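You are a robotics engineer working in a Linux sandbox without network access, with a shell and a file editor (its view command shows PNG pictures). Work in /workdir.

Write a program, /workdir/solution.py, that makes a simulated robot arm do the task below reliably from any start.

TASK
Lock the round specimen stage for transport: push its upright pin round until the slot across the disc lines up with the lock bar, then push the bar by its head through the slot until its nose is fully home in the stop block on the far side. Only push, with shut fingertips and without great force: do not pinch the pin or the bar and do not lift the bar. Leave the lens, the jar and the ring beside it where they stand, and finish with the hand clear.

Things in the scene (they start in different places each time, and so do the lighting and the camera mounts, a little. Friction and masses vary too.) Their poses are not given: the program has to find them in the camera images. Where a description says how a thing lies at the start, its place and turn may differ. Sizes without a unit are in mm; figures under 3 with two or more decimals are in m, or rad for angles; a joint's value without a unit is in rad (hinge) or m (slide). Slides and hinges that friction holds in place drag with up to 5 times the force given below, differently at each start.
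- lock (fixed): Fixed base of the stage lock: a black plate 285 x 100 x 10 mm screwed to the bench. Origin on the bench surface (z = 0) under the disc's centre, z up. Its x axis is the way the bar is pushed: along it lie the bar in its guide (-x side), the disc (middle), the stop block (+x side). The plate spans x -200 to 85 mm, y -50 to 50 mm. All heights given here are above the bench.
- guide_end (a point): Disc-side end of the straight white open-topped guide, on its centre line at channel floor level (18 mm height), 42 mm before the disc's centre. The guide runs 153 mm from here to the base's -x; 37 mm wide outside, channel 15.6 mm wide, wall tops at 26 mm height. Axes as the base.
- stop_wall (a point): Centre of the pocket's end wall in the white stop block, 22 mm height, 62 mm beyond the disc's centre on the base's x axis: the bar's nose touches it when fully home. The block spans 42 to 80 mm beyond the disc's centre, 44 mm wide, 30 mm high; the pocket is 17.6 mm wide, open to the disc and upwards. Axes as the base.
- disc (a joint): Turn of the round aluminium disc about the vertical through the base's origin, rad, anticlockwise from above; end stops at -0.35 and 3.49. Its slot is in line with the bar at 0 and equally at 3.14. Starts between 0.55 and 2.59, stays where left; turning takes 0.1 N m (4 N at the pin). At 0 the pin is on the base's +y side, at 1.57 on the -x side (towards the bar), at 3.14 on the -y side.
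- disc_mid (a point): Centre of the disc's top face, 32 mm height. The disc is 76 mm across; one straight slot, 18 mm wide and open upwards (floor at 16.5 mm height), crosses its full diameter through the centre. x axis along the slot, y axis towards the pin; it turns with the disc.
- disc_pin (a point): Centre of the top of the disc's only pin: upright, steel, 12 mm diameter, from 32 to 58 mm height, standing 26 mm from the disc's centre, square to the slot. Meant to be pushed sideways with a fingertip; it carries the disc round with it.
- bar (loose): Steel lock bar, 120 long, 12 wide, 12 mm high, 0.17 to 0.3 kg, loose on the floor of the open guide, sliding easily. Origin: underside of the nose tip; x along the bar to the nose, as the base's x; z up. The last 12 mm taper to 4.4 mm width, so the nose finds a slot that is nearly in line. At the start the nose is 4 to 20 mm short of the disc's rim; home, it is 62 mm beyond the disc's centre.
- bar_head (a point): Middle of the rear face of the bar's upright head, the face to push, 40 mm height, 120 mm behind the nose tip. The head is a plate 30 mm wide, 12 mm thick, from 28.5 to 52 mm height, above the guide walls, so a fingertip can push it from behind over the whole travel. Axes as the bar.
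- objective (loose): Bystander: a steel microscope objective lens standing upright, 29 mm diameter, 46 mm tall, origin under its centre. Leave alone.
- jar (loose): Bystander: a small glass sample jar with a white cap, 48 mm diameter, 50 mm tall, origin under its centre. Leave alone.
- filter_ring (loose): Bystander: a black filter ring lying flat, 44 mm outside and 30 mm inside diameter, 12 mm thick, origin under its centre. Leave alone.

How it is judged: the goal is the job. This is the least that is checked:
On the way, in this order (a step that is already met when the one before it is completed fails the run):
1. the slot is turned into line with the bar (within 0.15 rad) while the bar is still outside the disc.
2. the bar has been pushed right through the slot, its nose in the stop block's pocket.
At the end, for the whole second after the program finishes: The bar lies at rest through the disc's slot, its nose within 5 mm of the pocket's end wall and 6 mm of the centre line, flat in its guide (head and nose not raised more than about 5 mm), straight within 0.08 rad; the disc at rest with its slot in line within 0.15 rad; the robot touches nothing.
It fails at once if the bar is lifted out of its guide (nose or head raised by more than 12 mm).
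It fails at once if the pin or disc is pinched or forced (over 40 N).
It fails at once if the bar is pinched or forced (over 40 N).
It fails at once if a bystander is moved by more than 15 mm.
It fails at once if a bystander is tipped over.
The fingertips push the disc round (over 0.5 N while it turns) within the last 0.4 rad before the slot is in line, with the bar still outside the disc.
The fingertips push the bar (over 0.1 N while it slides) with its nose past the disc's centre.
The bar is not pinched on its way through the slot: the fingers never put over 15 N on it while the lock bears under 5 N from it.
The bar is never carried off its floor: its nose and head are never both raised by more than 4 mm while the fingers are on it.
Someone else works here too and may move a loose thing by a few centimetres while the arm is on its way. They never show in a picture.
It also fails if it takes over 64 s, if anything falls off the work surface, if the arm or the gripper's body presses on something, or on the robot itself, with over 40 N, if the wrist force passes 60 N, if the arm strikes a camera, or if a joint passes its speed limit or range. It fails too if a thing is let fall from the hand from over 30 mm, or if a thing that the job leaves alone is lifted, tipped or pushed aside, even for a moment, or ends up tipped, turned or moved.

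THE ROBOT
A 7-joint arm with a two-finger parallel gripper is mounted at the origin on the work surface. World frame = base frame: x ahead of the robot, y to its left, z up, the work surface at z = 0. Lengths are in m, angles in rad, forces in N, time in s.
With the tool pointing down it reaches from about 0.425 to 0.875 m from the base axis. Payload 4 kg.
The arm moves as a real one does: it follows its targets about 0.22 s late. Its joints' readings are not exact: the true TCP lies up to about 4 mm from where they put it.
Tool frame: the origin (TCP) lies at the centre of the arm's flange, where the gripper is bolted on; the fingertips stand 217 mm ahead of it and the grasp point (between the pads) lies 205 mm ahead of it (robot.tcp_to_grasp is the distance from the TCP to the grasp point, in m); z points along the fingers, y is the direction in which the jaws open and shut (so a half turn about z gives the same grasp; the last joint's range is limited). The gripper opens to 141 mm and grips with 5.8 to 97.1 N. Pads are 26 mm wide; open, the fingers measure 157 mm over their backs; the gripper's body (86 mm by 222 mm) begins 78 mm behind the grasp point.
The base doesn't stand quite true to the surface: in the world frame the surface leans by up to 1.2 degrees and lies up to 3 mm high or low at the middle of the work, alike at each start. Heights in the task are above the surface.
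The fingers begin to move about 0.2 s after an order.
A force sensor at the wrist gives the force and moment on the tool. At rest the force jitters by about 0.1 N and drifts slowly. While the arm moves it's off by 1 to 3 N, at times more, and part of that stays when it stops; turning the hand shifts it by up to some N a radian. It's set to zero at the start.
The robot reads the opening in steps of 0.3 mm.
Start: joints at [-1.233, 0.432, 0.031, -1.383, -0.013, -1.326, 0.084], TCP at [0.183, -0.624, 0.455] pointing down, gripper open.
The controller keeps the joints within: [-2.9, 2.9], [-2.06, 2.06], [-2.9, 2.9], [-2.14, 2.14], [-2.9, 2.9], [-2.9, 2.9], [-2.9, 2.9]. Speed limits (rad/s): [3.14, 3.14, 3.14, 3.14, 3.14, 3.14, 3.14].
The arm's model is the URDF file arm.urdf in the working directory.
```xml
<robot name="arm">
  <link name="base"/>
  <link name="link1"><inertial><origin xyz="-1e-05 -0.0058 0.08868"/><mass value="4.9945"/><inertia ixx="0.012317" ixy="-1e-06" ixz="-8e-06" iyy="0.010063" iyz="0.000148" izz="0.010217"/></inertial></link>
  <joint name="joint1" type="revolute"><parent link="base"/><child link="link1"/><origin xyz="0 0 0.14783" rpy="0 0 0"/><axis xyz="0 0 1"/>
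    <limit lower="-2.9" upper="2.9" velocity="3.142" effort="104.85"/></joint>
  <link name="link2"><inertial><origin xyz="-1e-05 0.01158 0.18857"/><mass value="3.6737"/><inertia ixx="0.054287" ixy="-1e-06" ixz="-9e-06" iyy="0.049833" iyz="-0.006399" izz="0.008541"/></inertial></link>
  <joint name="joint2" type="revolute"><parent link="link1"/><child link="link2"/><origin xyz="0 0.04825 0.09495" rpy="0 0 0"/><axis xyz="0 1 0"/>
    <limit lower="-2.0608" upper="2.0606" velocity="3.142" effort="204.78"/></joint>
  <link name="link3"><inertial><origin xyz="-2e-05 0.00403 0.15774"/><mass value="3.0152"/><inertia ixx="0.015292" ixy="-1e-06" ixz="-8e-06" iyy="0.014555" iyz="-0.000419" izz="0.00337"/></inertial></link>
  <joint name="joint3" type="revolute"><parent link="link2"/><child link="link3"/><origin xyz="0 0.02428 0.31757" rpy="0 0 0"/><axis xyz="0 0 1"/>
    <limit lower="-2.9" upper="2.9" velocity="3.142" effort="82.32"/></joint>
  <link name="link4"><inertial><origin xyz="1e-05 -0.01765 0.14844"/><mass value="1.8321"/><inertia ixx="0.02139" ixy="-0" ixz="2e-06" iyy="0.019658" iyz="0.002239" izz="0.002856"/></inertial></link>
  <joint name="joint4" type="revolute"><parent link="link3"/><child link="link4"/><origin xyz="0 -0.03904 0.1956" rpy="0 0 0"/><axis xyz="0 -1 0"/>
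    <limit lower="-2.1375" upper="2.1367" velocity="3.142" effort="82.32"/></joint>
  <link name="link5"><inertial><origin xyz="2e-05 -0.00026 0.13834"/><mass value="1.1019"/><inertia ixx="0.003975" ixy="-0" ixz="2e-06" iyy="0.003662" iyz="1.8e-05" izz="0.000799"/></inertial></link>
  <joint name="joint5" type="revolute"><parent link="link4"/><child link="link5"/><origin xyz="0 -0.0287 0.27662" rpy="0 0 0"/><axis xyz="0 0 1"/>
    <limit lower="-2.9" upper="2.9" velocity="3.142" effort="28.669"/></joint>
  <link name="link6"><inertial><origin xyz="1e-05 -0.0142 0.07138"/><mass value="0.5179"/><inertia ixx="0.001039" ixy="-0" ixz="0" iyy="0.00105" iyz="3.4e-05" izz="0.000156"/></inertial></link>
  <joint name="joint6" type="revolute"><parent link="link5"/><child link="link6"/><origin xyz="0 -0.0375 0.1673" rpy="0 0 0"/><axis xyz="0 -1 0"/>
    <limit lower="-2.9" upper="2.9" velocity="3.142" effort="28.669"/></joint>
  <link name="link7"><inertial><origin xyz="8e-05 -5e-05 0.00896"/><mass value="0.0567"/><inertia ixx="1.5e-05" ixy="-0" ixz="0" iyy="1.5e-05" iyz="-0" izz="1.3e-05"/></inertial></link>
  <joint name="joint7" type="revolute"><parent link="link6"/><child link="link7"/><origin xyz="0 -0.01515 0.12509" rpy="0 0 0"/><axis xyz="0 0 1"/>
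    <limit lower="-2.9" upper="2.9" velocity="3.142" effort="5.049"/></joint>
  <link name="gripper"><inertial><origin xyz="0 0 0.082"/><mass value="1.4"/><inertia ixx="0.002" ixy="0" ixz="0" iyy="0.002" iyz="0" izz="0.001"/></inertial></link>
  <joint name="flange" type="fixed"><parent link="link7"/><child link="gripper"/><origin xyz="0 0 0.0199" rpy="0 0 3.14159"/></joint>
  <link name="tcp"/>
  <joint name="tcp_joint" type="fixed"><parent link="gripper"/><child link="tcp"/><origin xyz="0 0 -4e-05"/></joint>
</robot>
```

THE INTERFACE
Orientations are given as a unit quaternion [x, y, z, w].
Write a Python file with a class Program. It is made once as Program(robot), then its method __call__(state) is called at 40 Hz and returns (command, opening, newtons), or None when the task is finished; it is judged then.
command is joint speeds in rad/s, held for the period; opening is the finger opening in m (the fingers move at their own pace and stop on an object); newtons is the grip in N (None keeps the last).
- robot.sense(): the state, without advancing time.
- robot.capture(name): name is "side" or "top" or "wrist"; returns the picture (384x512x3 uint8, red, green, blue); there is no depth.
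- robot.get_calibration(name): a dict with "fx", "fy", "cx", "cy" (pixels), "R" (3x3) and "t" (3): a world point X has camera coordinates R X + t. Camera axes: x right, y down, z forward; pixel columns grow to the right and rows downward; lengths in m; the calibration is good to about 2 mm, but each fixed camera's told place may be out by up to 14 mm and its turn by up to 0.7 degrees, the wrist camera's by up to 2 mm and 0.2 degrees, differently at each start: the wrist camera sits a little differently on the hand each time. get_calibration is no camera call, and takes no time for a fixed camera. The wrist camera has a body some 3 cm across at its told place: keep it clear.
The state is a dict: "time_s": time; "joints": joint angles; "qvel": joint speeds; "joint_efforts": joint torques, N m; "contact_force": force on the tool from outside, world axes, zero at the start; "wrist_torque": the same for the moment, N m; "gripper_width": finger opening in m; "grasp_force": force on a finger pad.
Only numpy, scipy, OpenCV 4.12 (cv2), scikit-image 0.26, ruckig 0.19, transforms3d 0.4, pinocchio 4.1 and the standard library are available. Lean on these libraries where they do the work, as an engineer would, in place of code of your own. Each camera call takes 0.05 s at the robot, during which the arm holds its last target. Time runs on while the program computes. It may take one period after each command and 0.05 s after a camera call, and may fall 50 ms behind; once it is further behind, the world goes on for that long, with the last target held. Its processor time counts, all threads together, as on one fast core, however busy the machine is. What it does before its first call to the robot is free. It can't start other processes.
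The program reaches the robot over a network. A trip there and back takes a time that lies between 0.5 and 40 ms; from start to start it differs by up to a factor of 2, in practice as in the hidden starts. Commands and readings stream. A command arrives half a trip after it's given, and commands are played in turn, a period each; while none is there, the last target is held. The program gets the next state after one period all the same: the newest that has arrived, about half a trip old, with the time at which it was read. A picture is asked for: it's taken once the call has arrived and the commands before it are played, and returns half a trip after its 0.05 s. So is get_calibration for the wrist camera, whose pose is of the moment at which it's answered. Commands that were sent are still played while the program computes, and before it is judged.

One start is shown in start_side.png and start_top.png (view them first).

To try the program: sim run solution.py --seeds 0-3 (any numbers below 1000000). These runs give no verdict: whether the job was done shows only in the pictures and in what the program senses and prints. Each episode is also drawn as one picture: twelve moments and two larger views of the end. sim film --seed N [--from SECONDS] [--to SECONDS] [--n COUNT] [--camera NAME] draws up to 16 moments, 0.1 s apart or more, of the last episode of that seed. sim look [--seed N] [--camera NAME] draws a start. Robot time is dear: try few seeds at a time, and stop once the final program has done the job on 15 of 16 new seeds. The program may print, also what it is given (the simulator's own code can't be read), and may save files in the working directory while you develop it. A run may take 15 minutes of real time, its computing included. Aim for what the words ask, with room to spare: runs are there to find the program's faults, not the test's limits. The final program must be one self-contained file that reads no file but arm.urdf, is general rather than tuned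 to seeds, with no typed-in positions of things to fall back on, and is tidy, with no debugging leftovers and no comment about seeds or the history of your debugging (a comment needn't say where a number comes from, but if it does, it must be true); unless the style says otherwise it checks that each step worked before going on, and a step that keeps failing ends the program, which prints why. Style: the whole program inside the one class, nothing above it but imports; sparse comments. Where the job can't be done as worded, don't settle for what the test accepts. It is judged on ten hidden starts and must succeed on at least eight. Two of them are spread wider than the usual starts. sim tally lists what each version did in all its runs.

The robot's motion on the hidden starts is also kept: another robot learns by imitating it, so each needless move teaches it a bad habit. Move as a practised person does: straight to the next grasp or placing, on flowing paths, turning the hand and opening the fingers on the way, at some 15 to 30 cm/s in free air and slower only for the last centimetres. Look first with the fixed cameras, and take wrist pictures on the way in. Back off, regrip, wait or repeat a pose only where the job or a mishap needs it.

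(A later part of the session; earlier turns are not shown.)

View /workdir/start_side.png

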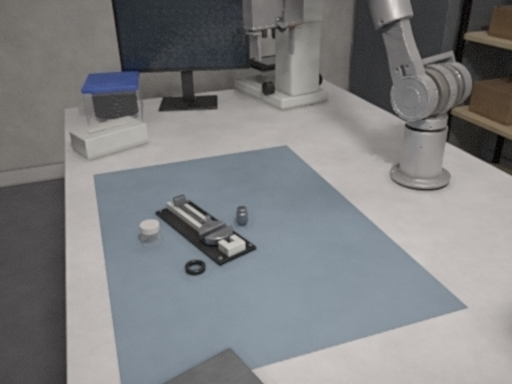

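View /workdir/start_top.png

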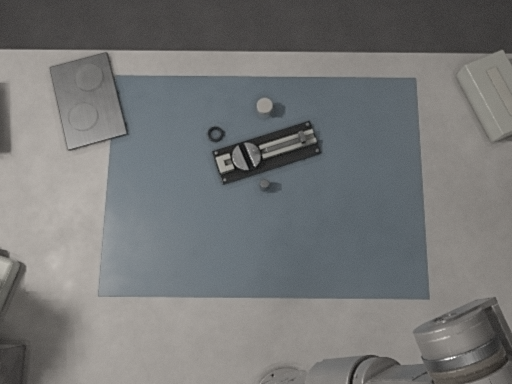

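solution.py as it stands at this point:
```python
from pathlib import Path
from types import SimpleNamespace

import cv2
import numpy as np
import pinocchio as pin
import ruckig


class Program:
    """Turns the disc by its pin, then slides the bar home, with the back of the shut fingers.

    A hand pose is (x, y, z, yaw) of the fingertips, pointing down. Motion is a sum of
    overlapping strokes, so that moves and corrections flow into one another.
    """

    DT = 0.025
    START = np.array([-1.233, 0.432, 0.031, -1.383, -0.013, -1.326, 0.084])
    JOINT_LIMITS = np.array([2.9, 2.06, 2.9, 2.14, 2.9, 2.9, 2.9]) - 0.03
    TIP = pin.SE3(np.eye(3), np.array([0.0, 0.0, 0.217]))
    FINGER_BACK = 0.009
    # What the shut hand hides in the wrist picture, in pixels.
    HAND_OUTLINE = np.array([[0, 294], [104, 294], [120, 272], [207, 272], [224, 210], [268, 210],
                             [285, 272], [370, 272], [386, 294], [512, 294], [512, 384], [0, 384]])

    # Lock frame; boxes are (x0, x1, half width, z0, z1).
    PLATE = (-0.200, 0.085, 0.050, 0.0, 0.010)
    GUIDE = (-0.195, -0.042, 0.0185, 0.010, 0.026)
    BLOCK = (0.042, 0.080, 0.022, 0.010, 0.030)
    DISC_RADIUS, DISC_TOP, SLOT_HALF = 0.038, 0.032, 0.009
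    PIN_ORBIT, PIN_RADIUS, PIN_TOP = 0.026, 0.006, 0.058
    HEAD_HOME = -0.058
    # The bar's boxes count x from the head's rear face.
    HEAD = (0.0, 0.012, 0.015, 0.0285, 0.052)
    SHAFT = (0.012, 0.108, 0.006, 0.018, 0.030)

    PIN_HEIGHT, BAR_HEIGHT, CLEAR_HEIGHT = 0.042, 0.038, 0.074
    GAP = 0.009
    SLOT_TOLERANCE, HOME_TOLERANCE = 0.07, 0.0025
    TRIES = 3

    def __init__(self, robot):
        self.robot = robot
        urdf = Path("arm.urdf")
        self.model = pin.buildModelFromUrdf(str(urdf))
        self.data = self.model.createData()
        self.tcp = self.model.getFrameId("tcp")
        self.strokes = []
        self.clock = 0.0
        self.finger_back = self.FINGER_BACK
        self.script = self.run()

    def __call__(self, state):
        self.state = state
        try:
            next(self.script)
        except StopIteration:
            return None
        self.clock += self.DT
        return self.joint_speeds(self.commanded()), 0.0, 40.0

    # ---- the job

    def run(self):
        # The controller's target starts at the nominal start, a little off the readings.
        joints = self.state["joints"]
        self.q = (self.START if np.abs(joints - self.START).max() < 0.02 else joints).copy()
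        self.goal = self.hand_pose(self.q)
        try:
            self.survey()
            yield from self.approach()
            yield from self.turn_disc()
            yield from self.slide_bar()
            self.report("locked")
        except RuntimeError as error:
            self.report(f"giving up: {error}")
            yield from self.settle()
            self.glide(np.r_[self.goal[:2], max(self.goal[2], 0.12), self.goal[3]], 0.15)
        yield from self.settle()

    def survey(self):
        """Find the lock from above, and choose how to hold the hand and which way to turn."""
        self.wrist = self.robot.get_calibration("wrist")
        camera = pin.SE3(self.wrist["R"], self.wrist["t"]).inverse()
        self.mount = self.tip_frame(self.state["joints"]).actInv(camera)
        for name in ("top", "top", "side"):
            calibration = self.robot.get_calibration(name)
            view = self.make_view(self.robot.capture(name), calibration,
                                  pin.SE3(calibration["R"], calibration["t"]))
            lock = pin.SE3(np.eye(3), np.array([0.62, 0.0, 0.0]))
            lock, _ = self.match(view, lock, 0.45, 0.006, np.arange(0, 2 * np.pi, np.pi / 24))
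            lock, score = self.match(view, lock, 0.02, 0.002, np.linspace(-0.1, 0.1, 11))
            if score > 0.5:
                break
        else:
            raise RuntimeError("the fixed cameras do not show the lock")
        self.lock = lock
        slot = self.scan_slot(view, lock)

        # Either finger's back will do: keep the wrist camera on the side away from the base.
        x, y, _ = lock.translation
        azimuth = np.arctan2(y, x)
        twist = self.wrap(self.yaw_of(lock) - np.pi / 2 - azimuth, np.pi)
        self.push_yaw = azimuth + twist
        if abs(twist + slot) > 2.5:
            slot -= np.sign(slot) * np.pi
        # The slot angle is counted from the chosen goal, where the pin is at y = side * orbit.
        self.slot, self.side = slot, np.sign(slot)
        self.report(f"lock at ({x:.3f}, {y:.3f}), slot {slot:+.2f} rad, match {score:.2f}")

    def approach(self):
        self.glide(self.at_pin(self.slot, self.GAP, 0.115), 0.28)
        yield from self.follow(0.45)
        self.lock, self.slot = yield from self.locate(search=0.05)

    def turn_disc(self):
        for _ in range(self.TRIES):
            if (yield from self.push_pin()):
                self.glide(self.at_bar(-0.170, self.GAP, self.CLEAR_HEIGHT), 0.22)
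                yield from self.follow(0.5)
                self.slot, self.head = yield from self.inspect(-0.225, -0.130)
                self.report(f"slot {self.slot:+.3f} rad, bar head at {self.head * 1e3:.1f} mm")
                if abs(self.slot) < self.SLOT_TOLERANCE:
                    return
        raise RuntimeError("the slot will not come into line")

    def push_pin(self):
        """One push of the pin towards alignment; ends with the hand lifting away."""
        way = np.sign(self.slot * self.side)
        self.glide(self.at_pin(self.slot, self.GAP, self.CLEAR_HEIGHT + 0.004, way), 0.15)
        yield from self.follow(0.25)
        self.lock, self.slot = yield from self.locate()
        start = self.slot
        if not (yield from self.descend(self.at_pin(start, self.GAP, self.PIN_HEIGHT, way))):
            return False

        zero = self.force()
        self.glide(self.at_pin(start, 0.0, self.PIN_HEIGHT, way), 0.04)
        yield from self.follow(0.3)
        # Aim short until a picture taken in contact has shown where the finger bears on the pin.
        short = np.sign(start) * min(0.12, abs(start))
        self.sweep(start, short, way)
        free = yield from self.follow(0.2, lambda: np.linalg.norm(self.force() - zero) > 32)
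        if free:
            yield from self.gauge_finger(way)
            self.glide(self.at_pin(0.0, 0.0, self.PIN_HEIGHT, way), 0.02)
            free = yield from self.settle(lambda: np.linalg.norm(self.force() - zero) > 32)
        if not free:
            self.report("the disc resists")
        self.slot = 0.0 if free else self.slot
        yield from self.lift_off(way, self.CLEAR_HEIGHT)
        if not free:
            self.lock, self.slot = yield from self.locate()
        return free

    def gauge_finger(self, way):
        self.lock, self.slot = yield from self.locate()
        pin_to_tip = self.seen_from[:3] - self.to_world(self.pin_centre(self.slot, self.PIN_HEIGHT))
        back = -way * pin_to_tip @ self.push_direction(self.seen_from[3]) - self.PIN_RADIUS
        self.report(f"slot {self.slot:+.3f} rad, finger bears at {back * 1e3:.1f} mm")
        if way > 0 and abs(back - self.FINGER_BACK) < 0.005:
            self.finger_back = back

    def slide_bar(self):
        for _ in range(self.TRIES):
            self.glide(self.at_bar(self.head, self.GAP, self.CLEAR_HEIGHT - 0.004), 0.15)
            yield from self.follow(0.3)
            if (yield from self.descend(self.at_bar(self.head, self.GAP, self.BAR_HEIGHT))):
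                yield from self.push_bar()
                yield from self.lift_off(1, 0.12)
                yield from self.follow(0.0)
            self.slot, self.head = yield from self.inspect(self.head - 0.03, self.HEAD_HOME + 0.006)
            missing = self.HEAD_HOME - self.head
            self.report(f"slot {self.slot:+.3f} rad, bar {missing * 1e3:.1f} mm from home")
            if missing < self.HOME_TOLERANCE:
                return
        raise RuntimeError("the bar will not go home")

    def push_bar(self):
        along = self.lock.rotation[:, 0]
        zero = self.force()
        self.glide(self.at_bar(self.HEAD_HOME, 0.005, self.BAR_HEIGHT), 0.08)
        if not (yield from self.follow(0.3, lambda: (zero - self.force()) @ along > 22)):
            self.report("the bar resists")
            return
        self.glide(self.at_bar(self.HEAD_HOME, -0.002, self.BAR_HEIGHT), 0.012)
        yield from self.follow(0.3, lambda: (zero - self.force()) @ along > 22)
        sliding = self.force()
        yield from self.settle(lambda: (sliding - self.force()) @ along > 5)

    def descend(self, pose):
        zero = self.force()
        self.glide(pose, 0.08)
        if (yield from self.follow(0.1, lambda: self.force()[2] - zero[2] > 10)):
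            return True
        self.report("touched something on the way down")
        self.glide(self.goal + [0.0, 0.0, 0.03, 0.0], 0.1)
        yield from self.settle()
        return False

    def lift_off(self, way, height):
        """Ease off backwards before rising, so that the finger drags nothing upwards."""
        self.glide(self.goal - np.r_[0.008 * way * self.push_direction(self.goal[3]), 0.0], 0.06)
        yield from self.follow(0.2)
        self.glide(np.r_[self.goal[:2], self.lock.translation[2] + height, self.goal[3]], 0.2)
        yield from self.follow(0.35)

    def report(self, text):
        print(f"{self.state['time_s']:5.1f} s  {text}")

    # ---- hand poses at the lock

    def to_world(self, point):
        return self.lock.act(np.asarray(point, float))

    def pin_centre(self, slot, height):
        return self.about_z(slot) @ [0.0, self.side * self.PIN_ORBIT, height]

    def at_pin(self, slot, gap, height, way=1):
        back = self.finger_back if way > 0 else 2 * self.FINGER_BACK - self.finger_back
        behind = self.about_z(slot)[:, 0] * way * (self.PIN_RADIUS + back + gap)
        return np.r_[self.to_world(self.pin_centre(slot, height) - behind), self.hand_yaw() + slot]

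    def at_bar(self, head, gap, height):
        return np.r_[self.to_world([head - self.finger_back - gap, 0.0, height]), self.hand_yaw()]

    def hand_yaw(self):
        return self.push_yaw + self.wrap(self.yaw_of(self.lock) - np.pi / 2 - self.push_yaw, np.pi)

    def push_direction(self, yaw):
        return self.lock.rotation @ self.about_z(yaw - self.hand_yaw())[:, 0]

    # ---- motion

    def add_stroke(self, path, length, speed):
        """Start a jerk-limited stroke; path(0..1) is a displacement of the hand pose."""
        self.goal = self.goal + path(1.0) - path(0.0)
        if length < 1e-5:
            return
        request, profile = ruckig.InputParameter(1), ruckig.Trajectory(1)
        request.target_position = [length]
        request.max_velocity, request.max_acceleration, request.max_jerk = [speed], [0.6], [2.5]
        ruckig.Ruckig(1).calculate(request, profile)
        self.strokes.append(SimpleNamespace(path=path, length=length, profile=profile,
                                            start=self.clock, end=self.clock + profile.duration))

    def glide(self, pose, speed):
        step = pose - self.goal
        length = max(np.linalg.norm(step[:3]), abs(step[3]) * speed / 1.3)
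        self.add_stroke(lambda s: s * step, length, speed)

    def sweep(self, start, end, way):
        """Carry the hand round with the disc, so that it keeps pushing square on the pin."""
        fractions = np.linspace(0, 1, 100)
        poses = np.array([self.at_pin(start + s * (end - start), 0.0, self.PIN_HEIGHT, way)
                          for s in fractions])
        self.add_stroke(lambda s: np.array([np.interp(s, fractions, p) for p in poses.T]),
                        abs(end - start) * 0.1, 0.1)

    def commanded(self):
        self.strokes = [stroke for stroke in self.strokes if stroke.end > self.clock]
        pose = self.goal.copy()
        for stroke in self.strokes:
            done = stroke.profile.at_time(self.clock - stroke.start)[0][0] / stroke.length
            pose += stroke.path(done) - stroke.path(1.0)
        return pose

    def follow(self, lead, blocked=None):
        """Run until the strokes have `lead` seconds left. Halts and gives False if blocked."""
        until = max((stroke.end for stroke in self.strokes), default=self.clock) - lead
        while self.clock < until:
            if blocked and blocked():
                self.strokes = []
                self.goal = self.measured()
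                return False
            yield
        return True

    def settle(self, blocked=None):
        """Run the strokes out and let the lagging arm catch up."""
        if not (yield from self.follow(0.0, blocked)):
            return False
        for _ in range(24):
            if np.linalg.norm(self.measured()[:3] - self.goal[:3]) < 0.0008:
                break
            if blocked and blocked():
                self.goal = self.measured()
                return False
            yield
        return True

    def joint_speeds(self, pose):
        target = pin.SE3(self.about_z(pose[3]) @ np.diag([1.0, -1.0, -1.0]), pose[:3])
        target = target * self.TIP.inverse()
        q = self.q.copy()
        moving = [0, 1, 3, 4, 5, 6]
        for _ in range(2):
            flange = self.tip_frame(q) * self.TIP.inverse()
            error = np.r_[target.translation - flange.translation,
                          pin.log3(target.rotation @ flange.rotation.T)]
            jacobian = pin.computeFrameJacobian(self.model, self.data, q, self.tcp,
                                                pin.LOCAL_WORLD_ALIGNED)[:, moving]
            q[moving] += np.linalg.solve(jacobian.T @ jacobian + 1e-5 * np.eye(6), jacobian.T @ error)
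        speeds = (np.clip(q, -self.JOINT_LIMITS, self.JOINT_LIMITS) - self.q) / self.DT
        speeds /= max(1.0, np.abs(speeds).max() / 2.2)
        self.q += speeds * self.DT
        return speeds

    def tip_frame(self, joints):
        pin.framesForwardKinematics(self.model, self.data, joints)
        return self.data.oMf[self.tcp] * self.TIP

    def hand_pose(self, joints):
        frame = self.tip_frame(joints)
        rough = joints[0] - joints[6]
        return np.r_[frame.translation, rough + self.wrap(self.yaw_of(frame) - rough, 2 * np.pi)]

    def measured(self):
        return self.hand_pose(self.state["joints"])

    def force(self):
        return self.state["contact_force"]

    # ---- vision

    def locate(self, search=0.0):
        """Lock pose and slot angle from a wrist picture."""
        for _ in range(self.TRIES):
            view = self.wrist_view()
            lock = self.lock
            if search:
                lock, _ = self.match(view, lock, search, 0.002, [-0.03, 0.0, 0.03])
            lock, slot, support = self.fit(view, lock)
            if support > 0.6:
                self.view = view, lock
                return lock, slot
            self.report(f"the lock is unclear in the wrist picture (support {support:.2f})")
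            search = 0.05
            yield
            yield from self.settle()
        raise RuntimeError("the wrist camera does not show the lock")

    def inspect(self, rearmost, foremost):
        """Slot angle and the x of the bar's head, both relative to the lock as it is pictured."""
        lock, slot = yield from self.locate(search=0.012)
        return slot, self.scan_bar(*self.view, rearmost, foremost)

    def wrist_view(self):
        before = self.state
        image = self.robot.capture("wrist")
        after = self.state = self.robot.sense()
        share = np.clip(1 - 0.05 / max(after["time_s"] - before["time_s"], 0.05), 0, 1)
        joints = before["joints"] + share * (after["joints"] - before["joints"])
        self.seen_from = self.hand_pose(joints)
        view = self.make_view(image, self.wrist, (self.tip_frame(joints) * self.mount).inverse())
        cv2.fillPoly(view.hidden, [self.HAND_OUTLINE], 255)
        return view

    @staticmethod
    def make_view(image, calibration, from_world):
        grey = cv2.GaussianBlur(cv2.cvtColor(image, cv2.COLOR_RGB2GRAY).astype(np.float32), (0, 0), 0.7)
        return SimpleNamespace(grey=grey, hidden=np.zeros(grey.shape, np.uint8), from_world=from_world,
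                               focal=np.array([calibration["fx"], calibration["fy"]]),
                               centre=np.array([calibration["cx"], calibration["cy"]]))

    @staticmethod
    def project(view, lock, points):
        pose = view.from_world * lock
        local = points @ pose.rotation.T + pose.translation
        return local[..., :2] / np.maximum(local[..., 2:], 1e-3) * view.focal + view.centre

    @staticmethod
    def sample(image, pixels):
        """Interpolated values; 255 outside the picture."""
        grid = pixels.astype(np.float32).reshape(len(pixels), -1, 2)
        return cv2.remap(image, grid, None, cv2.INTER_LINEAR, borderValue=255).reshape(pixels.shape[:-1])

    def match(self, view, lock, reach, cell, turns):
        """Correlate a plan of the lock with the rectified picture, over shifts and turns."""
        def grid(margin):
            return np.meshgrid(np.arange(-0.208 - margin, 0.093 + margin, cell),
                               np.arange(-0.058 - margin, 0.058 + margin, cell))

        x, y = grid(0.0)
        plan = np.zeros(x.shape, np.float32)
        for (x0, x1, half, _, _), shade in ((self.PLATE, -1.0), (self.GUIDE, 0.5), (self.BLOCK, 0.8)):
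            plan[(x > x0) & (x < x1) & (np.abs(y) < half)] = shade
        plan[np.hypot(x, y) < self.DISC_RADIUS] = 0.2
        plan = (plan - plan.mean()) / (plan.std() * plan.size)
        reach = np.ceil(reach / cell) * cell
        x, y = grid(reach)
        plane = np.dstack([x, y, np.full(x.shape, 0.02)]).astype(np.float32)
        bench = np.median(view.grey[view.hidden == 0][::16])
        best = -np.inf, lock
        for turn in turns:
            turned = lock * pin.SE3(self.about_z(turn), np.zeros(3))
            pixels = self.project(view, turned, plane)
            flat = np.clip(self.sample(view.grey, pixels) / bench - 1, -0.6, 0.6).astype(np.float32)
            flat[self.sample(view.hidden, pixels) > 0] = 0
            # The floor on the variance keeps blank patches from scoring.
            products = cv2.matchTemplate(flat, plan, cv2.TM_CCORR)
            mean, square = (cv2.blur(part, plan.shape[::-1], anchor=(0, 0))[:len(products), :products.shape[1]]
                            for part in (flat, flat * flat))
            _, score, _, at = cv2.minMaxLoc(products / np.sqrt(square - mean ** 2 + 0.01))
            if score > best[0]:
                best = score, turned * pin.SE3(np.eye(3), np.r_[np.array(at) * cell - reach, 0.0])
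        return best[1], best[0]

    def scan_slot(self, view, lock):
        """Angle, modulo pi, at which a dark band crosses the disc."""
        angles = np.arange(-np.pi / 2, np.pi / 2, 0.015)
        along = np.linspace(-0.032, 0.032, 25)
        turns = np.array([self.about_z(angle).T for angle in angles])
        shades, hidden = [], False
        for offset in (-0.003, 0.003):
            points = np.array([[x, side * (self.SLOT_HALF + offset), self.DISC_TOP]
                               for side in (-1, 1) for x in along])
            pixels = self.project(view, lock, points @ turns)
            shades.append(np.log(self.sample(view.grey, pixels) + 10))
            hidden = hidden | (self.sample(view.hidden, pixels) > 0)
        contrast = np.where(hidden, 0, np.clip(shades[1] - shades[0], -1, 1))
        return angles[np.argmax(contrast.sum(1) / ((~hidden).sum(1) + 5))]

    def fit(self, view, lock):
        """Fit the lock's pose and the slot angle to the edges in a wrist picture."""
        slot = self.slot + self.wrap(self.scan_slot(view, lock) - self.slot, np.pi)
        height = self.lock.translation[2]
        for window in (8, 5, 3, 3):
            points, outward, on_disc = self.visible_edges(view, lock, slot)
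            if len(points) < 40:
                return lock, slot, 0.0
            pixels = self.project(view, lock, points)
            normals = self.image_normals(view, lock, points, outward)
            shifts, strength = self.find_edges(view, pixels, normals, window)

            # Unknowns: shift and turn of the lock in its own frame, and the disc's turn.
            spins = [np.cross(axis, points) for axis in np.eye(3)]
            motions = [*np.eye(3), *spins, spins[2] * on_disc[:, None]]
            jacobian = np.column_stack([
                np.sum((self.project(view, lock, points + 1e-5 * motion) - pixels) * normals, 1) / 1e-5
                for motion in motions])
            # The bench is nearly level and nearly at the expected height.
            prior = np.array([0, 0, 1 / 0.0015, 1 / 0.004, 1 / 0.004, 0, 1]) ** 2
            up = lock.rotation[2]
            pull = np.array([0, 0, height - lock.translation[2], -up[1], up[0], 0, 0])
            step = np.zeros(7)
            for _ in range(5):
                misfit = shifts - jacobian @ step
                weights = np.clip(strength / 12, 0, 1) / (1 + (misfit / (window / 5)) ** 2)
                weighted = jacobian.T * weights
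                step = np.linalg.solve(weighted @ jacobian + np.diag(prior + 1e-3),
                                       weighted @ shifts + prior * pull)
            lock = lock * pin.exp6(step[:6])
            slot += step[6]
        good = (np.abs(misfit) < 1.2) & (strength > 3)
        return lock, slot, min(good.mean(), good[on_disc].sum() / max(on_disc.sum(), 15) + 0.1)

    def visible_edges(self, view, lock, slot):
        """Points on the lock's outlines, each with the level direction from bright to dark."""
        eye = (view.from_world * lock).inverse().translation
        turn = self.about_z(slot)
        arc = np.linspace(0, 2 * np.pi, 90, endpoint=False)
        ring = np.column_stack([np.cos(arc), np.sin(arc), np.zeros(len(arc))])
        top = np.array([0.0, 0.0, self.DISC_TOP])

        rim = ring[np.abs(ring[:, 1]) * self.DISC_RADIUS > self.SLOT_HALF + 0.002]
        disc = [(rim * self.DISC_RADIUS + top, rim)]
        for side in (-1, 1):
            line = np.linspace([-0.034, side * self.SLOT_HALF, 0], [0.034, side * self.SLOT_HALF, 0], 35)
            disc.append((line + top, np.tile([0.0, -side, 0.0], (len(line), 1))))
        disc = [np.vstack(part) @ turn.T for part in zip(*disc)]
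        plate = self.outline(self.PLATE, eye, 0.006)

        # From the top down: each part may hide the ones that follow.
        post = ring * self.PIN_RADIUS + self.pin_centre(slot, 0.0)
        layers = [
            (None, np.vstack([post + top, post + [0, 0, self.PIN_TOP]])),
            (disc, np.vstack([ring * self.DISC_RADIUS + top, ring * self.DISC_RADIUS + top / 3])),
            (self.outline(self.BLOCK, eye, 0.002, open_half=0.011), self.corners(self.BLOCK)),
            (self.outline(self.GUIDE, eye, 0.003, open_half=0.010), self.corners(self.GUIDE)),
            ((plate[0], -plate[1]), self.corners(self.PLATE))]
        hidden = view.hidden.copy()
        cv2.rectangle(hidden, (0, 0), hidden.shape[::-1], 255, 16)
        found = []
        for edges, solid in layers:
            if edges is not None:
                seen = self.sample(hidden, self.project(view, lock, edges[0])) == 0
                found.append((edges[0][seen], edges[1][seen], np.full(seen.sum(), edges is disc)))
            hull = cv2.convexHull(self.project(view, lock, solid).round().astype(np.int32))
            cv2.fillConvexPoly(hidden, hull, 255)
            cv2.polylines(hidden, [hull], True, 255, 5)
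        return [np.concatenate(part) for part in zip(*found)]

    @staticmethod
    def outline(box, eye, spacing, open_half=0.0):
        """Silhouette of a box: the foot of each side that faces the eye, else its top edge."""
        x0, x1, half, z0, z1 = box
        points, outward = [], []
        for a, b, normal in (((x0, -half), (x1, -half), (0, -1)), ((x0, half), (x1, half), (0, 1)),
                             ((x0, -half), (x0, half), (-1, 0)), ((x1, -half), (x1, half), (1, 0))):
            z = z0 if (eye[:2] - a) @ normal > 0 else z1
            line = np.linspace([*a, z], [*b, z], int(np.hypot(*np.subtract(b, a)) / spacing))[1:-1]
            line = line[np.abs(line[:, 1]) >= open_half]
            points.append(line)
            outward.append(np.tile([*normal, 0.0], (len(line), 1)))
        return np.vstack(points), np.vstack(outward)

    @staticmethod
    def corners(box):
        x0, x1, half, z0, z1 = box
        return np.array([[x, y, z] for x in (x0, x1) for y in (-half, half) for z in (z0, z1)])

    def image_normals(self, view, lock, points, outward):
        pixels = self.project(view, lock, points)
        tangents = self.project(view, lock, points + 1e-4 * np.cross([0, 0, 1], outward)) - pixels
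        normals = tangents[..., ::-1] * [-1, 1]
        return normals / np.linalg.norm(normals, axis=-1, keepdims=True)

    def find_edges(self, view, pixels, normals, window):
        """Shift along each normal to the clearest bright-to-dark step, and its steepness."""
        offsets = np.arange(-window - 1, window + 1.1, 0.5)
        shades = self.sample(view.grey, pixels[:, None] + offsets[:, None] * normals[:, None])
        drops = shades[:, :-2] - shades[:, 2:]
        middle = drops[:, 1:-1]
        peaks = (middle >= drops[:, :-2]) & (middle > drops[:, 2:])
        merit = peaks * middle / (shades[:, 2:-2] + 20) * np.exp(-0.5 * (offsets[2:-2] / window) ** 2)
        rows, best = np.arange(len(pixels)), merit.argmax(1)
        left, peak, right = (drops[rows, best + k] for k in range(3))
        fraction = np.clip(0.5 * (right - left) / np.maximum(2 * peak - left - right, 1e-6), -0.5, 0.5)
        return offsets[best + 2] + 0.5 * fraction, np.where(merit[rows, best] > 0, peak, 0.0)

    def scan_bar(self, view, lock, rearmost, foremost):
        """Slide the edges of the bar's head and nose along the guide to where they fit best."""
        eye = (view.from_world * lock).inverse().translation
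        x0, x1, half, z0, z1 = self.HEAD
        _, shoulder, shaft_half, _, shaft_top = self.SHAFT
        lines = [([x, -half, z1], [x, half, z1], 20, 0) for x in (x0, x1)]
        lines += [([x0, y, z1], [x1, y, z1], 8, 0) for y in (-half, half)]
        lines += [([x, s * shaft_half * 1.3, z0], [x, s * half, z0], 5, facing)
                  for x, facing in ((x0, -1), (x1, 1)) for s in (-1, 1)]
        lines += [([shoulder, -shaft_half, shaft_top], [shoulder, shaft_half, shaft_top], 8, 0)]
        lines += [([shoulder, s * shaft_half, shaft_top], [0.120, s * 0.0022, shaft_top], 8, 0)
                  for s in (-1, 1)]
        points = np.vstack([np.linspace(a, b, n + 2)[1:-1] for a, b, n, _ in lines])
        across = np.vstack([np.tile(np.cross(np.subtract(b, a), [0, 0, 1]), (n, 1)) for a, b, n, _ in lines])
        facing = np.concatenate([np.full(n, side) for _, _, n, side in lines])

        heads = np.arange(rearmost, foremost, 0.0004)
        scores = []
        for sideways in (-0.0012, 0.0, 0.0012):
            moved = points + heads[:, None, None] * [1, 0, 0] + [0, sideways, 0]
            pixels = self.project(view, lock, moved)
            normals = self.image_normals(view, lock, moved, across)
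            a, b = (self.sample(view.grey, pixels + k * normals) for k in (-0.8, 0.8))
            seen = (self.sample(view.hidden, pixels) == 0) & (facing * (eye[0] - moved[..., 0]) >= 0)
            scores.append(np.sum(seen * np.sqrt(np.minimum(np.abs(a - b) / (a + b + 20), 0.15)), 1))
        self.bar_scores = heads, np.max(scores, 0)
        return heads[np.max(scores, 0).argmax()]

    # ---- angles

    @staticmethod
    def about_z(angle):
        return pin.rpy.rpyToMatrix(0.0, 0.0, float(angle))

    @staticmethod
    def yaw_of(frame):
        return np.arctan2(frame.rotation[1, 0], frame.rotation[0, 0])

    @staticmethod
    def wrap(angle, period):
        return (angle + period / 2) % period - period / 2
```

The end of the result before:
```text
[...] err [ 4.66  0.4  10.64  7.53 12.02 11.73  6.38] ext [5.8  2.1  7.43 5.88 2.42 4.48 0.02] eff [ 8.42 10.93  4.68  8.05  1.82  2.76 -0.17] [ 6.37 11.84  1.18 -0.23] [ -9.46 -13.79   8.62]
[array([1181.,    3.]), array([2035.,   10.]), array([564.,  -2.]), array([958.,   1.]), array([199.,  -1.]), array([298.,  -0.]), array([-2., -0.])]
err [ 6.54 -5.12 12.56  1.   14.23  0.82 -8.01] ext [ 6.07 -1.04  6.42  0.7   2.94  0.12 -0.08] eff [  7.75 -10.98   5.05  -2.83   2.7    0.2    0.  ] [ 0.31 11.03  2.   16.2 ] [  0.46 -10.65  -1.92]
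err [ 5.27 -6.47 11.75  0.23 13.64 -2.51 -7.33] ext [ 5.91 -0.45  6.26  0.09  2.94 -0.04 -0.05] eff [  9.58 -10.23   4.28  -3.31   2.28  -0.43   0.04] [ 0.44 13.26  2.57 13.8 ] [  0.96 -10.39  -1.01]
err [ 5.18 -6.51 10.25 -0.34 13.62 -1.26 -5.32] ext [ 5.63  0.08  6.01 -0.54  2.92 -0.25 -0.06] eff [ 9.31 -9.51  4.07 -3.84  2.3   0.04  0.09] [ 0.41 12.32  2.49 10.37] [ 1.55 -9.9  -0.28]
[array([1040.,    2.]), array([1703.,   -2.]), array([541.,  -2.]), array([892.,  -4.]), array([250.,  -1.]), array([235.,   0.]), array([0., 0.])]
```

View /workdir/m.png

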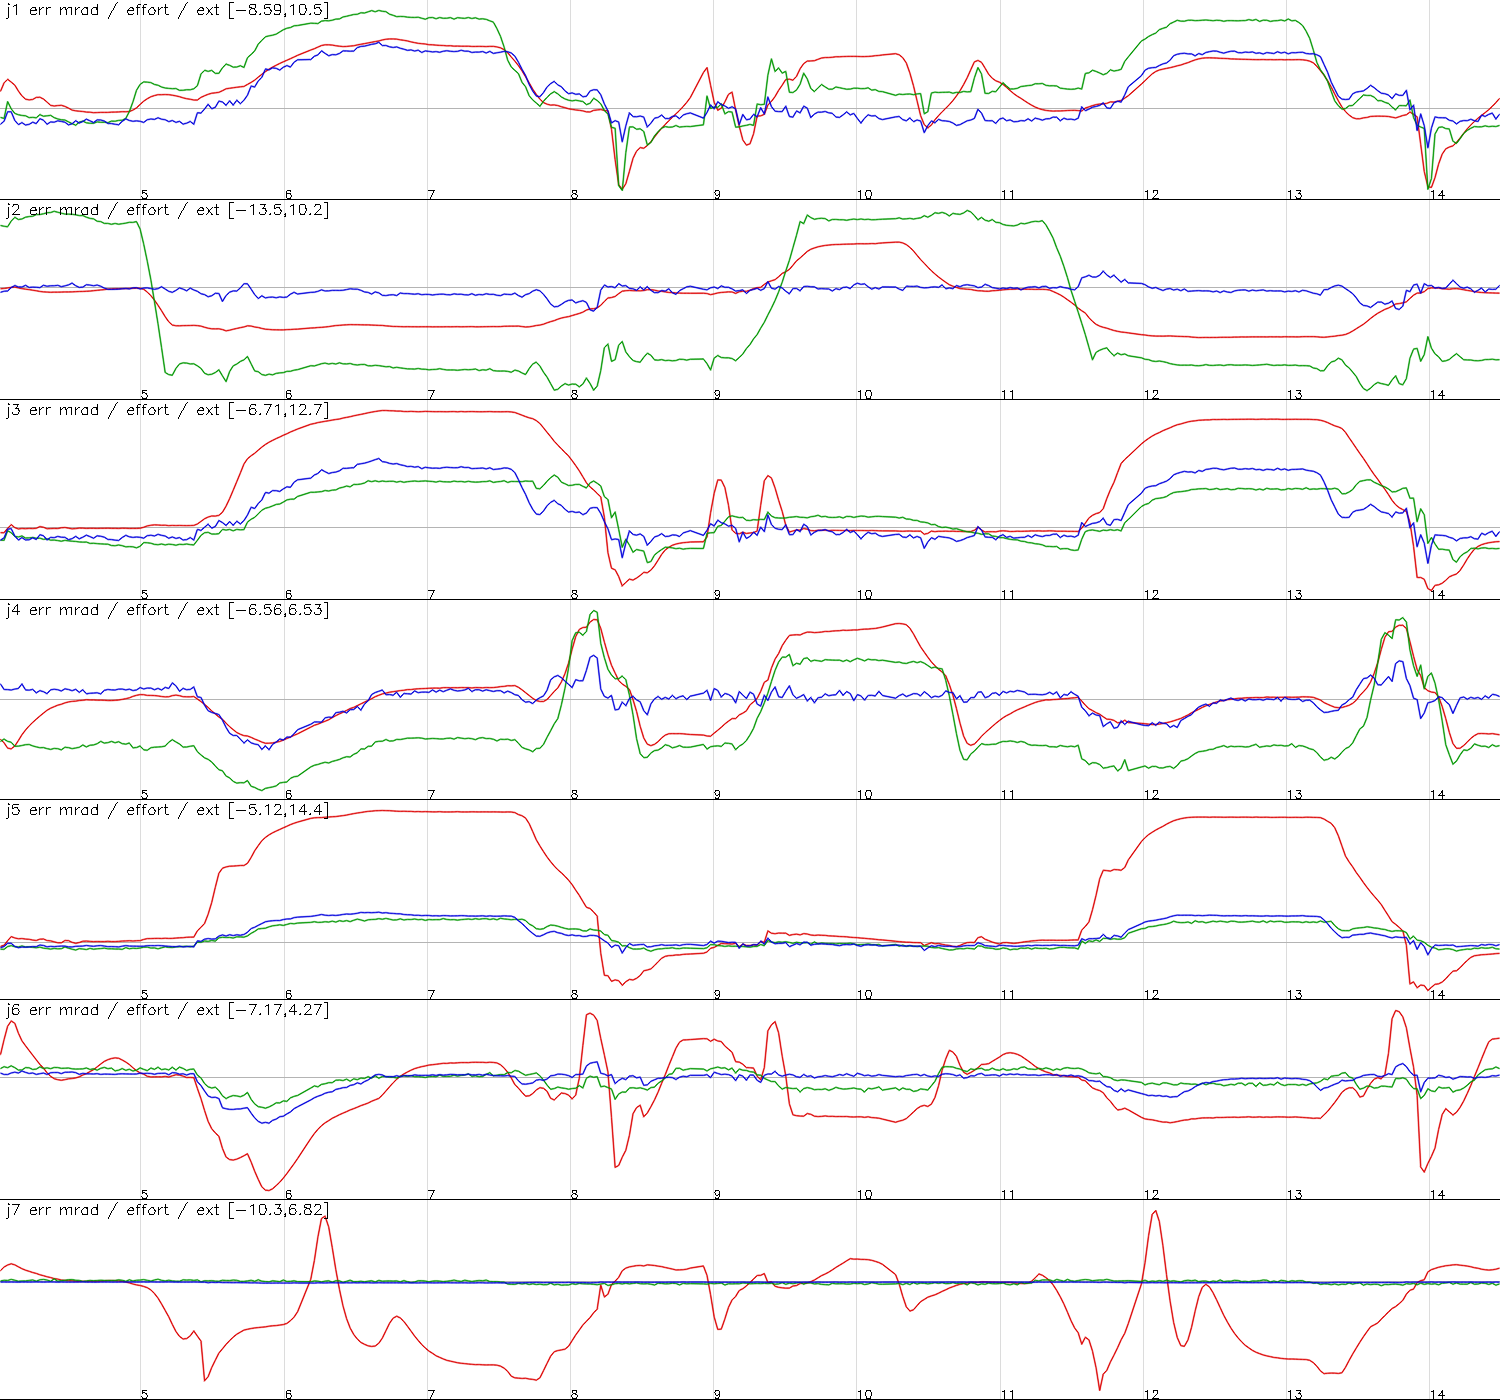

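```bash
cd /workdir; python - <<'E'
s=open('solution.py').read()
a=s.index("    def approach(self):"); b=s.index("    def report(self")
s=s[:a]+'''    def approach(self):
        above = self.at_pin(self.slot, self.GAP, 0.115)
        self.glide([above + [0.0, 0.0, 0.07, 0.0], above], 0.28)
        yield from self.follow(0.28)
        self.lock, self.slot = yield from self.locate(search=0.05)

    def turn_disc(self):
        for _ in range(self.TRIES):
            way = np.sign(self.slot * self.side)
            if (yield from self.descend(self.at_pin(self.slot, self.GAP, self.PIN_HEIGHT, way))):
                yield from self.push_pin(way)
                back = self.backed_off(way, 0.012)
                raised = self.at_height(back, self.CLEAR_HEIGHT + 0.012)
                self.glide([back, back, raised, raised, self.at_bar(-0.145, 0.0, self.CLEAR_HEIGHT)], 0.2)
                yield from self.follow(0.28)
            self.slot, self.head = yield from self.inspect(-0.225, -0.130)
            self.report(f"slot {self.slot:+.3f} rad, bar head at {self.head * 1e3:.1f} mm")
            if abs(self.slot) < self.SLOT_TOLERANCE:
                return
        raise RuntimeError("the slot will not come into line")

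    def push_pin(self, way):
        """Push the pin until the slot is in line, turning the hand with the disc."""
        per_radian = np.sign(self.slot) * self.PIN_ORBIT
        distance = self.slot * per_radian
        frozen = self.lock, self.finger_back
        gauged = False

        def path(left):
            pose = self.at_pin(left / per_radian, 0.0, self.PIN_HEIGHT, way, *frozen)
            return pose, way * self.facing(pose)

        def to_go():
            return self.slot_touched(self.measured(), way) * per_radian

        for left, rate, _ in self.push(path, distance, to_go, 0.04, 0.006):
            if left < 0.2 * max(rate, 0.0):
                self.slot = 0.0
                return
            self.slot = min(left, distance) / per_radian
            if not gauged and left < min(0.008, distance - 0.004):
                # A picture taken in contact shows just where the finger bears on the pin.
                gauged = True
                self.gauge_finger(way)
            yield
        self.report("the disc resists")

    def gauge_finger(self, way):
        view = self.wrist_view()
        lock, slot, support = self.fit(view, self.lock, 0.25)
        offset = lock.act(self.pin_centre(slot, self.PIN_HEIGHT)) - view.hand[:3]
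        back = offset @ self.facing(view.hand) - way * self.PIN_RADIUS - (way - 1) * self.FINGER_BACK
        self.report(f"slot {slot:+.3f} rad, finger bears at {back * 1e3:.1f} mm")
        if support > self.MIN_SUPPORT and abs(back - self.FINGER_BACK) < 0.005:
            self.lock, self.finger_back = lock, back

    def slide_bar(self):
        for _ in range(self.TRIES):
            if (yield from self.descend(self.at_bar(self.head, self.GAP, self.BAR_HEIGHT))):
                yield from self.push_bar()
                back = self.backed_off(1, 0.012)
                self.glide([back, back, self.at_height(back, 0.12)], 0.2)
                yield from self.follow(0.1)
            self.slot, self.head = yield from self.inspect(self.head - 0.02, self.HEAD_HOME + 0.004)
            missing = self.HEAD_HOME - self.head
            self.report(f"slot {self.slot:+.3f} rad, bar {missing * 1e3:.1f} mm from home")
            if missing < self.HOME_TOLERANCE:
                return
        raise RuntimeError("the bar will not go home")

    def push_bar(self):
        """Push the bar until it stands against the end wall."""
        home = self.at_bar(self.HEAD_HOME, 0.0, self.BAR_HEIGHT)
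        along = self.lock.rotation[:, 0]
        for left, rate, load in self.push(lambda left: (home - np.r_[left * along, 0.0], along),
                                          self.HEAD_HOME - self.head,
                                          lambda: (home - self.measured())[:3] @ along, 0.1, 0.016):
            if left < -0.008 or (left < 0.005 and rate < 0.005 and load > 3.5):
                return
            yield
        self.report("the bar resists")

    def descend(self, pose):
        zero = self.force()
        above = self.at_height(pose, self.CLEAR_HEIGHT)
        self.glide([above, above, pose], 0.12)
        if (yield from self.follow(0.2, lambda: self.force()[2] - zero[2] > 10)):
            return True
        self.report("touched something on the way down")
        self.glide([self.at_height(self.goal, self.CLEAR_HEIGHT + 0.02)], 0.1)
        yield from self.settle()
        return False

'''+s[b:]
a=s.index("    def to_world(self"); b=s.index("    def commanded(self")
s=s[:a]+'''    def pin_centre(self, slot, height):
        return self.about_z(slot) @ [0.0, self.side * self.PIN_ORBIT, height]

    def standoff(self, way, finger_back):
        """How far the pin's centre lies ahead of the fingertips' centre when they touch it."""
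        return finger_back + way * self.PIN_RADIUS + (way - 1) * self.FINGER_BACK

    def at_pin(self, slot, gap, height, way=1, lock=None, finger_back=None):
        lock = self.lock if lock is None else lock
        behind = self.standoff(way, finger_back or self.finger_back) + way * gap
        tip = self.pin_centre(slot, height) - behind * self.about_z(slot)[:, 0]
        return np.r_[lock.act(tip), self.push_yaw + slot]

    def slot_touched(self, pose, way):
        """The slot angle at which the pin touches the finger of a hand at this pose."""
        facing = self.lock.rotation.T @ self.facing(pose)
        ahead = self.lock.actInv(pose[:3])[:2] @ facing[:2] + self.standoff(way, self.finger_back)
        heading = self.slot + self.wrap(np.arctan2(facing[1], facing[0]) - self.slot, 2 * np.pi)
        return heading - np.arcsin(np.clip(self.side * ahead / self.PIN_ORBIT, -1, 1))

    def at_bar(self, head, gap, height):
        tip = np.array([head - self.finger_back - gap, 0.0, height])
        return np.r_[self.lock.act(tip), self.push_yaw]

    def at_height(self, pose, height):
        return np.r_[pose[:2], self.lock.translation[2] + height, pose[3]]

    def backed_off(self, way, distance):
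        pose = self.measured()
        return np.r_[pose[:3] - way * distance * self.facing(pose), self.goal[3]]

    def facing(self, pose):
        """Direction in which the pushing finger's back faces."""
        return self.about_z(pose[3] + self.quarter_turn)[:, 0]

    @property
    def push_yaw(self):
        """Hand yaw at which the finger's back faces along the lock."""
        yaw = self.yaw_of(self.lock) - self.quarter_turn
        return self.azimuth + self.wrap(yaw - self.azimuth, 2 * np.pi)

    # ---- motion

    def glide(self, poses, speed):
        """Start a jerk-limited stroke along the Bezier curve from the last goal through `poses`."""
        control = np.array([self.goal, *poses])
        curve = BPoly(control[:, None], [0, 1])(np.linspace(0, 1, 200))
        steps = np.diff(curve, axis=0) * [1, 1, 1, 0.1]
        lengths = np.r_[0, np.cumsum(np.linalg.norm(steps, axis=1) + 1e-9)]
        request, profile = ruckig.InputParameter(1), ruckig.Trajectory(1)
        request.target_position = [lengths[-1]]
        request.max_velocity, request.max_acceleration, request.max_jerk = [speed], [0.6], [2.5]
        ruckig.Ruckig(1).calculate(request, profile)
        self.goal = control[-1]
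        self.strokes.append(SimpleNamespace(offset=make_interp_spline(lengths, curve - self.goal, k=1),
                                            profile=profile, start=self.clock,
                                            end=self.clock + profile.duration))

    def push(self, path, distance, to_go, speed, creep):
        """Feed the hand along path(distance left) -> (pose, direction), one period per item.

        The arm gives like a spring, so the target runs ahead by as much as the load takes,
        and the feed slows on the measured distance to go. Yields that distance, the speed at
        which it shrinks and the force along the path; ends if the force grows too great.
        """
        zero = self.force()
        sent, place, feed = distance + self.GAP, distance, 0.0
        history = []
        deadline = self.state["time_s"] + 8.0
        while self.state["time_s"] < deadline:
            now, left = self.state["time_s"], to_go()
            history.append((now, sent, left))
            times, sents, lefts = np.array(history).T
            pending = np.interp(now - self.LAG, times, sents) - sent
            rate = (np.interp(now - 0.1, times, lefts) - left) / 0.1
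            force = zero - self.force()
            if np.linalg.norm(force) > self.MAX_PUSH:
                return
            ease = np.clip((self.MAX_PUSH - 3 - np.linalg.norm(force)) / 12, 0.25, 1)
            feed += np.clip(np.clip(4 * (left - pending), creep, speed * ease) - feed, -0.012, 0.008)
            sent -= feed * self.DT
            place += 0.3 * (np.clip(left - pending, 0, distance) - place)
            pose, direction = path(place)
            lead = place - sent
            self.goal = pose + np.r_[lead * (self.give(direction) if lead > 0 else direction), 0.0]
            yield left, rate, force @ direction

    def give(self, direction):
        """How the arm deflects under a push along `direction`, per unit of deflection along it."""
        jacobian = pin.computeFrameJacobian(self.model, self.data, self.q, self.tip,
                                            pin.LOCAL_WORLD_ALIGNED)[:3]
        deflection = jacobian @ (jacobian.T @ direction / self.JOINT_STIFFNESS)
        return deflection / (deflection @ direction)

'''+s[b:]
a=s.index("    def commanded(self"); b=s.index("    def follow(self")
s=s[:a]+'''    def commanded(self):
        self.strokes = [stroke for stroke in self.strokes if stroke.end > self.clock]
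        return self.goal + sum(stroke.offset(stroke.profile.at_time(self.clock - stroke.start)[0][0])
                               for stroke in self.strokes)

'''+s[b:]
a=s.index("    def settle(self"); b=s.index("    def hand_pose(self")
s=s[:a]+'''    def settle(self):
        """Run the strokes out and let the lagging arm catch up."""
        yield from self.follow(0.0)
        yield from self.follow(-1.5 * self.LAG)

    def joint_speeds(self, pose):
        rotation = self.about_z(pose[3]) @ np.diag([1.0, -1.0, -1.0])
        q = self.q.copy()
        moving = [0, 1, 3, 4, 5, 6]
        for _ in range(2):
            frame = self.tip_frame(q)
            error = np.r_[pose[:3] - frame.translation, pin.log3(rotation @ frame.rotation.T)]
            jacobian = pin.computeFrameJacobian(self.model, self.data, q, self.tip,
                                                pin.LOCAL_WORLD_ALIGNED)[:, moving]
            q[moving] += np.linalg.solve(jacobian.T @ jacobian + 1e-5 * np.eye(6), jacobian.T @ error)
        speeds = (np.clip(q, -self.JOINT_LIMITS, self.JOINT_LIMITS) - self.q) / self.DT
        speeds /= max(1.0, np.abs(speeds).max() / 2.2)
        self.q += speeds * self.DT
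        return speeds

    def tip_frame(self, joints):
        pin.framesForwardKinematics(self.model, self.data, joints)
        return self.data.oMf[self.tip].copy()

'''+s[b:]
a=s.index("    def locate(self"); b=s.index("    @staticmethod\n    def make_view")
s=s[:a]+'''    def locate(self, search):
        """Lock pose and slot angle from a wrist picture; the arm moves on while it is read."""
        for _ in range(self.TRIES):
            self.view = self.wrist_view()
            yield
            lock, _ = self.match(self.view, self.lock, search, 0.002, [-0.03, 0.0, 0.03])
            yield
            lock, slot, support = self.fit(self.view, lock, np.pi / 2)
            if support > self.MIN_SUPPORT:
                return lock, slot
            self.report(f"the lock is unclear in the wrist picture (support {support:.2f})")
            self.glide([self.at_height(self.at_pin(self.slot, self.GAP, 0.0), 0.16)], 0.2)
            yield from self.settle()
        raise RuntimeError("the wrist camera does not show the lock")

    def inspect(self, rearmost, foremost):
        """Slot angle and the x of the bar's head, both relative to the lock as it is pictured."""
        lock, slot = yield from self.locate(search=0.012)
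        yield
        return slot, self.scan_bar(self.view, lock, rearmost, foremost)

    def wrist_view(self):
        before = self.state
        image = self.robot.capture("wrist")
        after = self.robot.sense()
        # The picture is taken at the start of the camera call's 0.05 s.
        share = 1 - 0.05 / max(after["time_s"] - before["time_s"], 0.05)
        joints = before["joints"] + share * (after["joints"] - before["joints"])
        view = self.make_view(image, self.wrist, (self.tip_frame(joints) * self.mount).inverse())
        view.hand = self.hand_pose(joints)
        cv2.fillPoly(view.hidden, [self.HAND_OUTLINE], 255)
        return view

'''+s[b:]
def rep(x,y):
    global s
    assert s.count(x)==1,x
    s=s.replace(x,y)
rep("from pathlib import Path\n","")
rep("import ruckig\n","import ruckig\nfrom scipy.interpolate import BPoly, make_interp_spline\n")
rep("    TIP = pin.SE3(np.eye(3), np.array([0.0, 0.0, 0.217]))\n    FINGER_BACK = 0.009\n","    JOINT_STIFFNESS = np.array([1100, 2000, 550, 920, 220, 280, 100])\n    FINGER_LENGTH, FINGER_BACK = 0.217, 0.0085\n")
rep("    DT = 0.025\n","    DT, LAG = 0.025, 0.25\n")
rep("0.038, 0.074","0.038, 0.080")
rep("    TRIES = 3\n","    MAX_PUSH = 32.0\n    MIN_SUPPORT = 0.55\n    TRIES = 3\n")
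rep('''        urdf = Path("arm.urdf")
        self.model = pin.buildModelFromUrdf(str(urdf))
        self.data = self.model.createData()
        self.tcp = self.model.getFrameId("tcp")
''','''        self.model = pin.buildModelFromUrdf("arm.urdf")
        tcp = self.model.frames[self.model.getFrameId("tcp")]
        placement = tcp.placement * pin.SE3(np.eye(3), np.array([0.0, 0.0, self.FINGER_LENGTH]))
        self.tip = self.model.addFrame(pin.Frame("tip", tcp.parentJoint, placement, pin.OP_FRAME))
        self.data = self.model.createData()
''')
rep("self.glide(np.r_[self.goal[:2], max(self.goal[2], 0.12), self.goal[3]], 0.15)","self.glide([np.r_[self.goal[:2], max(self.goal[2], 0.12), self.goal[3]]], 0.15)")
rep('''        azimuth = np.arctan2(y, x)
        twist = self.wrap(self.yaw_of(lock) - np.pi / 2 - azimuth, np.pi)
        self.push_yaw = azimuth + twist
        if abs(twist + slot) > 2.5:''','''        self.azimuth = np.arctan2(y, x)
        self.quarter_turn = np.copysign(np.pi / 2, np.sin(self.yaw_of(lock) - self.azimuth))
        if abs(self.push_yaw + slot - self.azimuth) > 2.5:''')
rep("slot = self.scan_slot(view, lock)\n","slot = self.scan_slot(view, lock, 0.0, np.pi / 2)\n")
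rep('''    def scan_slot(self, view, lock):
        """Angle, modulo pi, at which a dark band crosses the disc."""
        angles = np.arange(-np.pi / 2, np.pi / 2, 0.015)''','''    def scan_slot(self, view, lock, guess, spread):
        """Angle, within `spread` of the guess, at which a dark band crosses the disc."""
        angles = guess + np.arange(-spread, spread, 0.015)''')
rep("def fit(self, view, lock):","def fit(self, view, lock, spread):")
rep("self.slot + self.wrap(self.scan_slot(view, lock) - self.slot, np.pi)","self.scan_slot(view, lock, self.slot, spread)")
rep("        self.bar_scores = heads, np.max(scores, 0)\n","")
rep("back = offset @ self.facing(view.hand) - way * self.PIN_RADIUS - (way - 1) * self.FINGER_BACK","back = offset @ self.facing(view.hand) - self.standoff(way, 0.0)")
open('solution.py','w').write(s)
w=open('wrap.txt').read().replace("def fit(s,v,l):","def fit(s,v,l,sp):").replace("super().fit(v,l)","super().fit(v,l,sp)").replace("sup=o[2],","sup=o[2],spread=sp,")
open('wrap.txt','w').write(w)
E
cat > mock.py <<'E'
# crude offline stand-in (lagged ideal arm, vision bypassed) to catch code faults without robot time
import numpy as np,pinocchio as pin,sys
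from types import SimpleNamespace as N
from solution import Program
def trial(x,y,yaw,slot,over=0.):
    T=pin.SE3(Program.about_z(yaw),np.array([x,y,0.]));W=N(slot=slot,head=-.17)
    class R:
        def get_calibration(s,n): return dict(R=np.eye(3),t=np.zeros(3),fx=1,fy=1,cx=1,cy=1)
        def capture(s,n): return np.zeros((384,512,3),np.uint8)
        def sense(s): return P.state
    class M(Program):
        def match(s,*a): return T,1
        def scan_slot(s,*a): return W.slot
        def fit(s,*a): return T,s.slot+s.wrap(W.slot-s.slot,np.pi),1
        def scan_bar(s,*a): return W.head
        def report(s,t):
            if V: super().report(t)
            W.last=t
    P=M(R());H=[Program.START.copy()]*10;F=np.zeros(3);L=[];vm=0
    for i in range(2500):
        o=P(dict(time_s=i*.025,joints=H[-10],contact_force=F))
        if o is None:break
        H.append(H[-1]+o[0]*.025);vm=max(vm,abs(o[0]).max());m=P.measured();p=T.actInv(m[:3]);F=np.zeros(3);L.append(p)
        if p[2]<.055 and p[0]>-.06 and abs(p[1])+abs(p[0]+.03)<.06 and W.head<-.15:
            c=P.slot+P.wrap(W.slot-P.slot,np.pi);way=np.sign((P.pin_centre(c,0)-p)@(T.rotation.T@P.facing(m)))
            t=P.slot_touched(m,way)
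            if (c-t)*way*P.side>0:W.slot=t
        elif over and abs(W.slot)<.03: W.slot=over*-P.side;over=0
        if p[2]<.05 and abs(p[1])<.008 and p[0]<W.head: 
            W.head=min(max(W.head,p[0]+.0085),-.058)
    H=np.array(H);return i*.025,W.last,round(vm,2),abs(H).max(0).round(2),np.array(L)
V=True
for a in [(.6,0,1.2,1.1),(.5,.1,1.9,-.6,.15)]: print(trial(*a)[:4])
V=False
for a in [(.44,.25,.6,-1.5),(.44,-.2,2.6,1.5),(.75,.2,2.5,1.4),(.8,-.1,-1.5,.6),(.6,0,0.1,-1.2),(.6,0,3.0,1.2)]: print(a,trial(*a)[:4])
E
python mock.py
```

```text
  0.0 s  lock at (0.600, 0.000), slot +1.10 rad, match 1.00
  5.1 s  slot +0.337 rad, finger bears at 7.7 mm
  6.9 s  slot -0.014 rad, bar head at -170.0 mm
 11.4 s  slot -0.014 rad, bar 0.0 mm from home
 11.4 s  locked
(11.8, 'locked', np.float64(1.6), array([1.23, 0.51, 0.03, 1.85, 0.02, 1.33, 0.69]))
  0.0 s  lock at (0.500, 0.100), slot -0.60 rad, match 1.00
  4.9 s  slot -0.337 rad, finger bears at 7.7 mm
  6.7 s  slot +0.150 rad, bar head at -170.0 mm
 10.6 s  slot +0.150 rad, bar head at -170.0 mm
 14.5 s  slot +0.150 rad, bar head at -170.0 mm
 14.5 s  giving up: the slot will not come into line
(16.3, 'giving up: the slot will not come into line', np.float64(1.4), array([1.23, 0.43, 0.03, 1.97, 0.02, 1.33, 0.53]))
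(0.44, 0.25, 0.6, -1.5) (18.2, 'giving up: the bar will not go home', np.float64(1.63), array([1.23, 0.43, 0.03, 2.11, 0.02, 1.33, 1.64]))
(0.44, -0.2, 2.6, 1.5) (11.225000000000001, 'locked', np.float64(1.46), array([1.23, 0.63, 0.03, 2.  , 0.02, 1.33, 1.4 ]))
(0.75, 0.2, 2.5, 1.4) (13.175, 'locked', np.float64(1.54), array([1.23, 1.12, 0.03, 1.76, 0.03, 1.48, 2.01]))
(0.8, -0.1, -1.5, 0.6) (11.875, 'locked', np.float64(1.42), array([1.23, 0.92, 0.03, 1.59, 0.03, 1.33, 0.69]))
(0.6, 0, 0.1, -1.2) (23.150000000000002, 'giving up: the bar will not go home', np.float64(1.62), array([1.23, 0.5 , 0.03, 2.11, 0.02, 1.33, 1.61]))
(0.6, 0, 3.0, 1.2) (12.3, 'locked', np.float64(1.48), array([1.23, 0.83, 0.03, 1.79, 0.03, 1.33, 1.39]))
```

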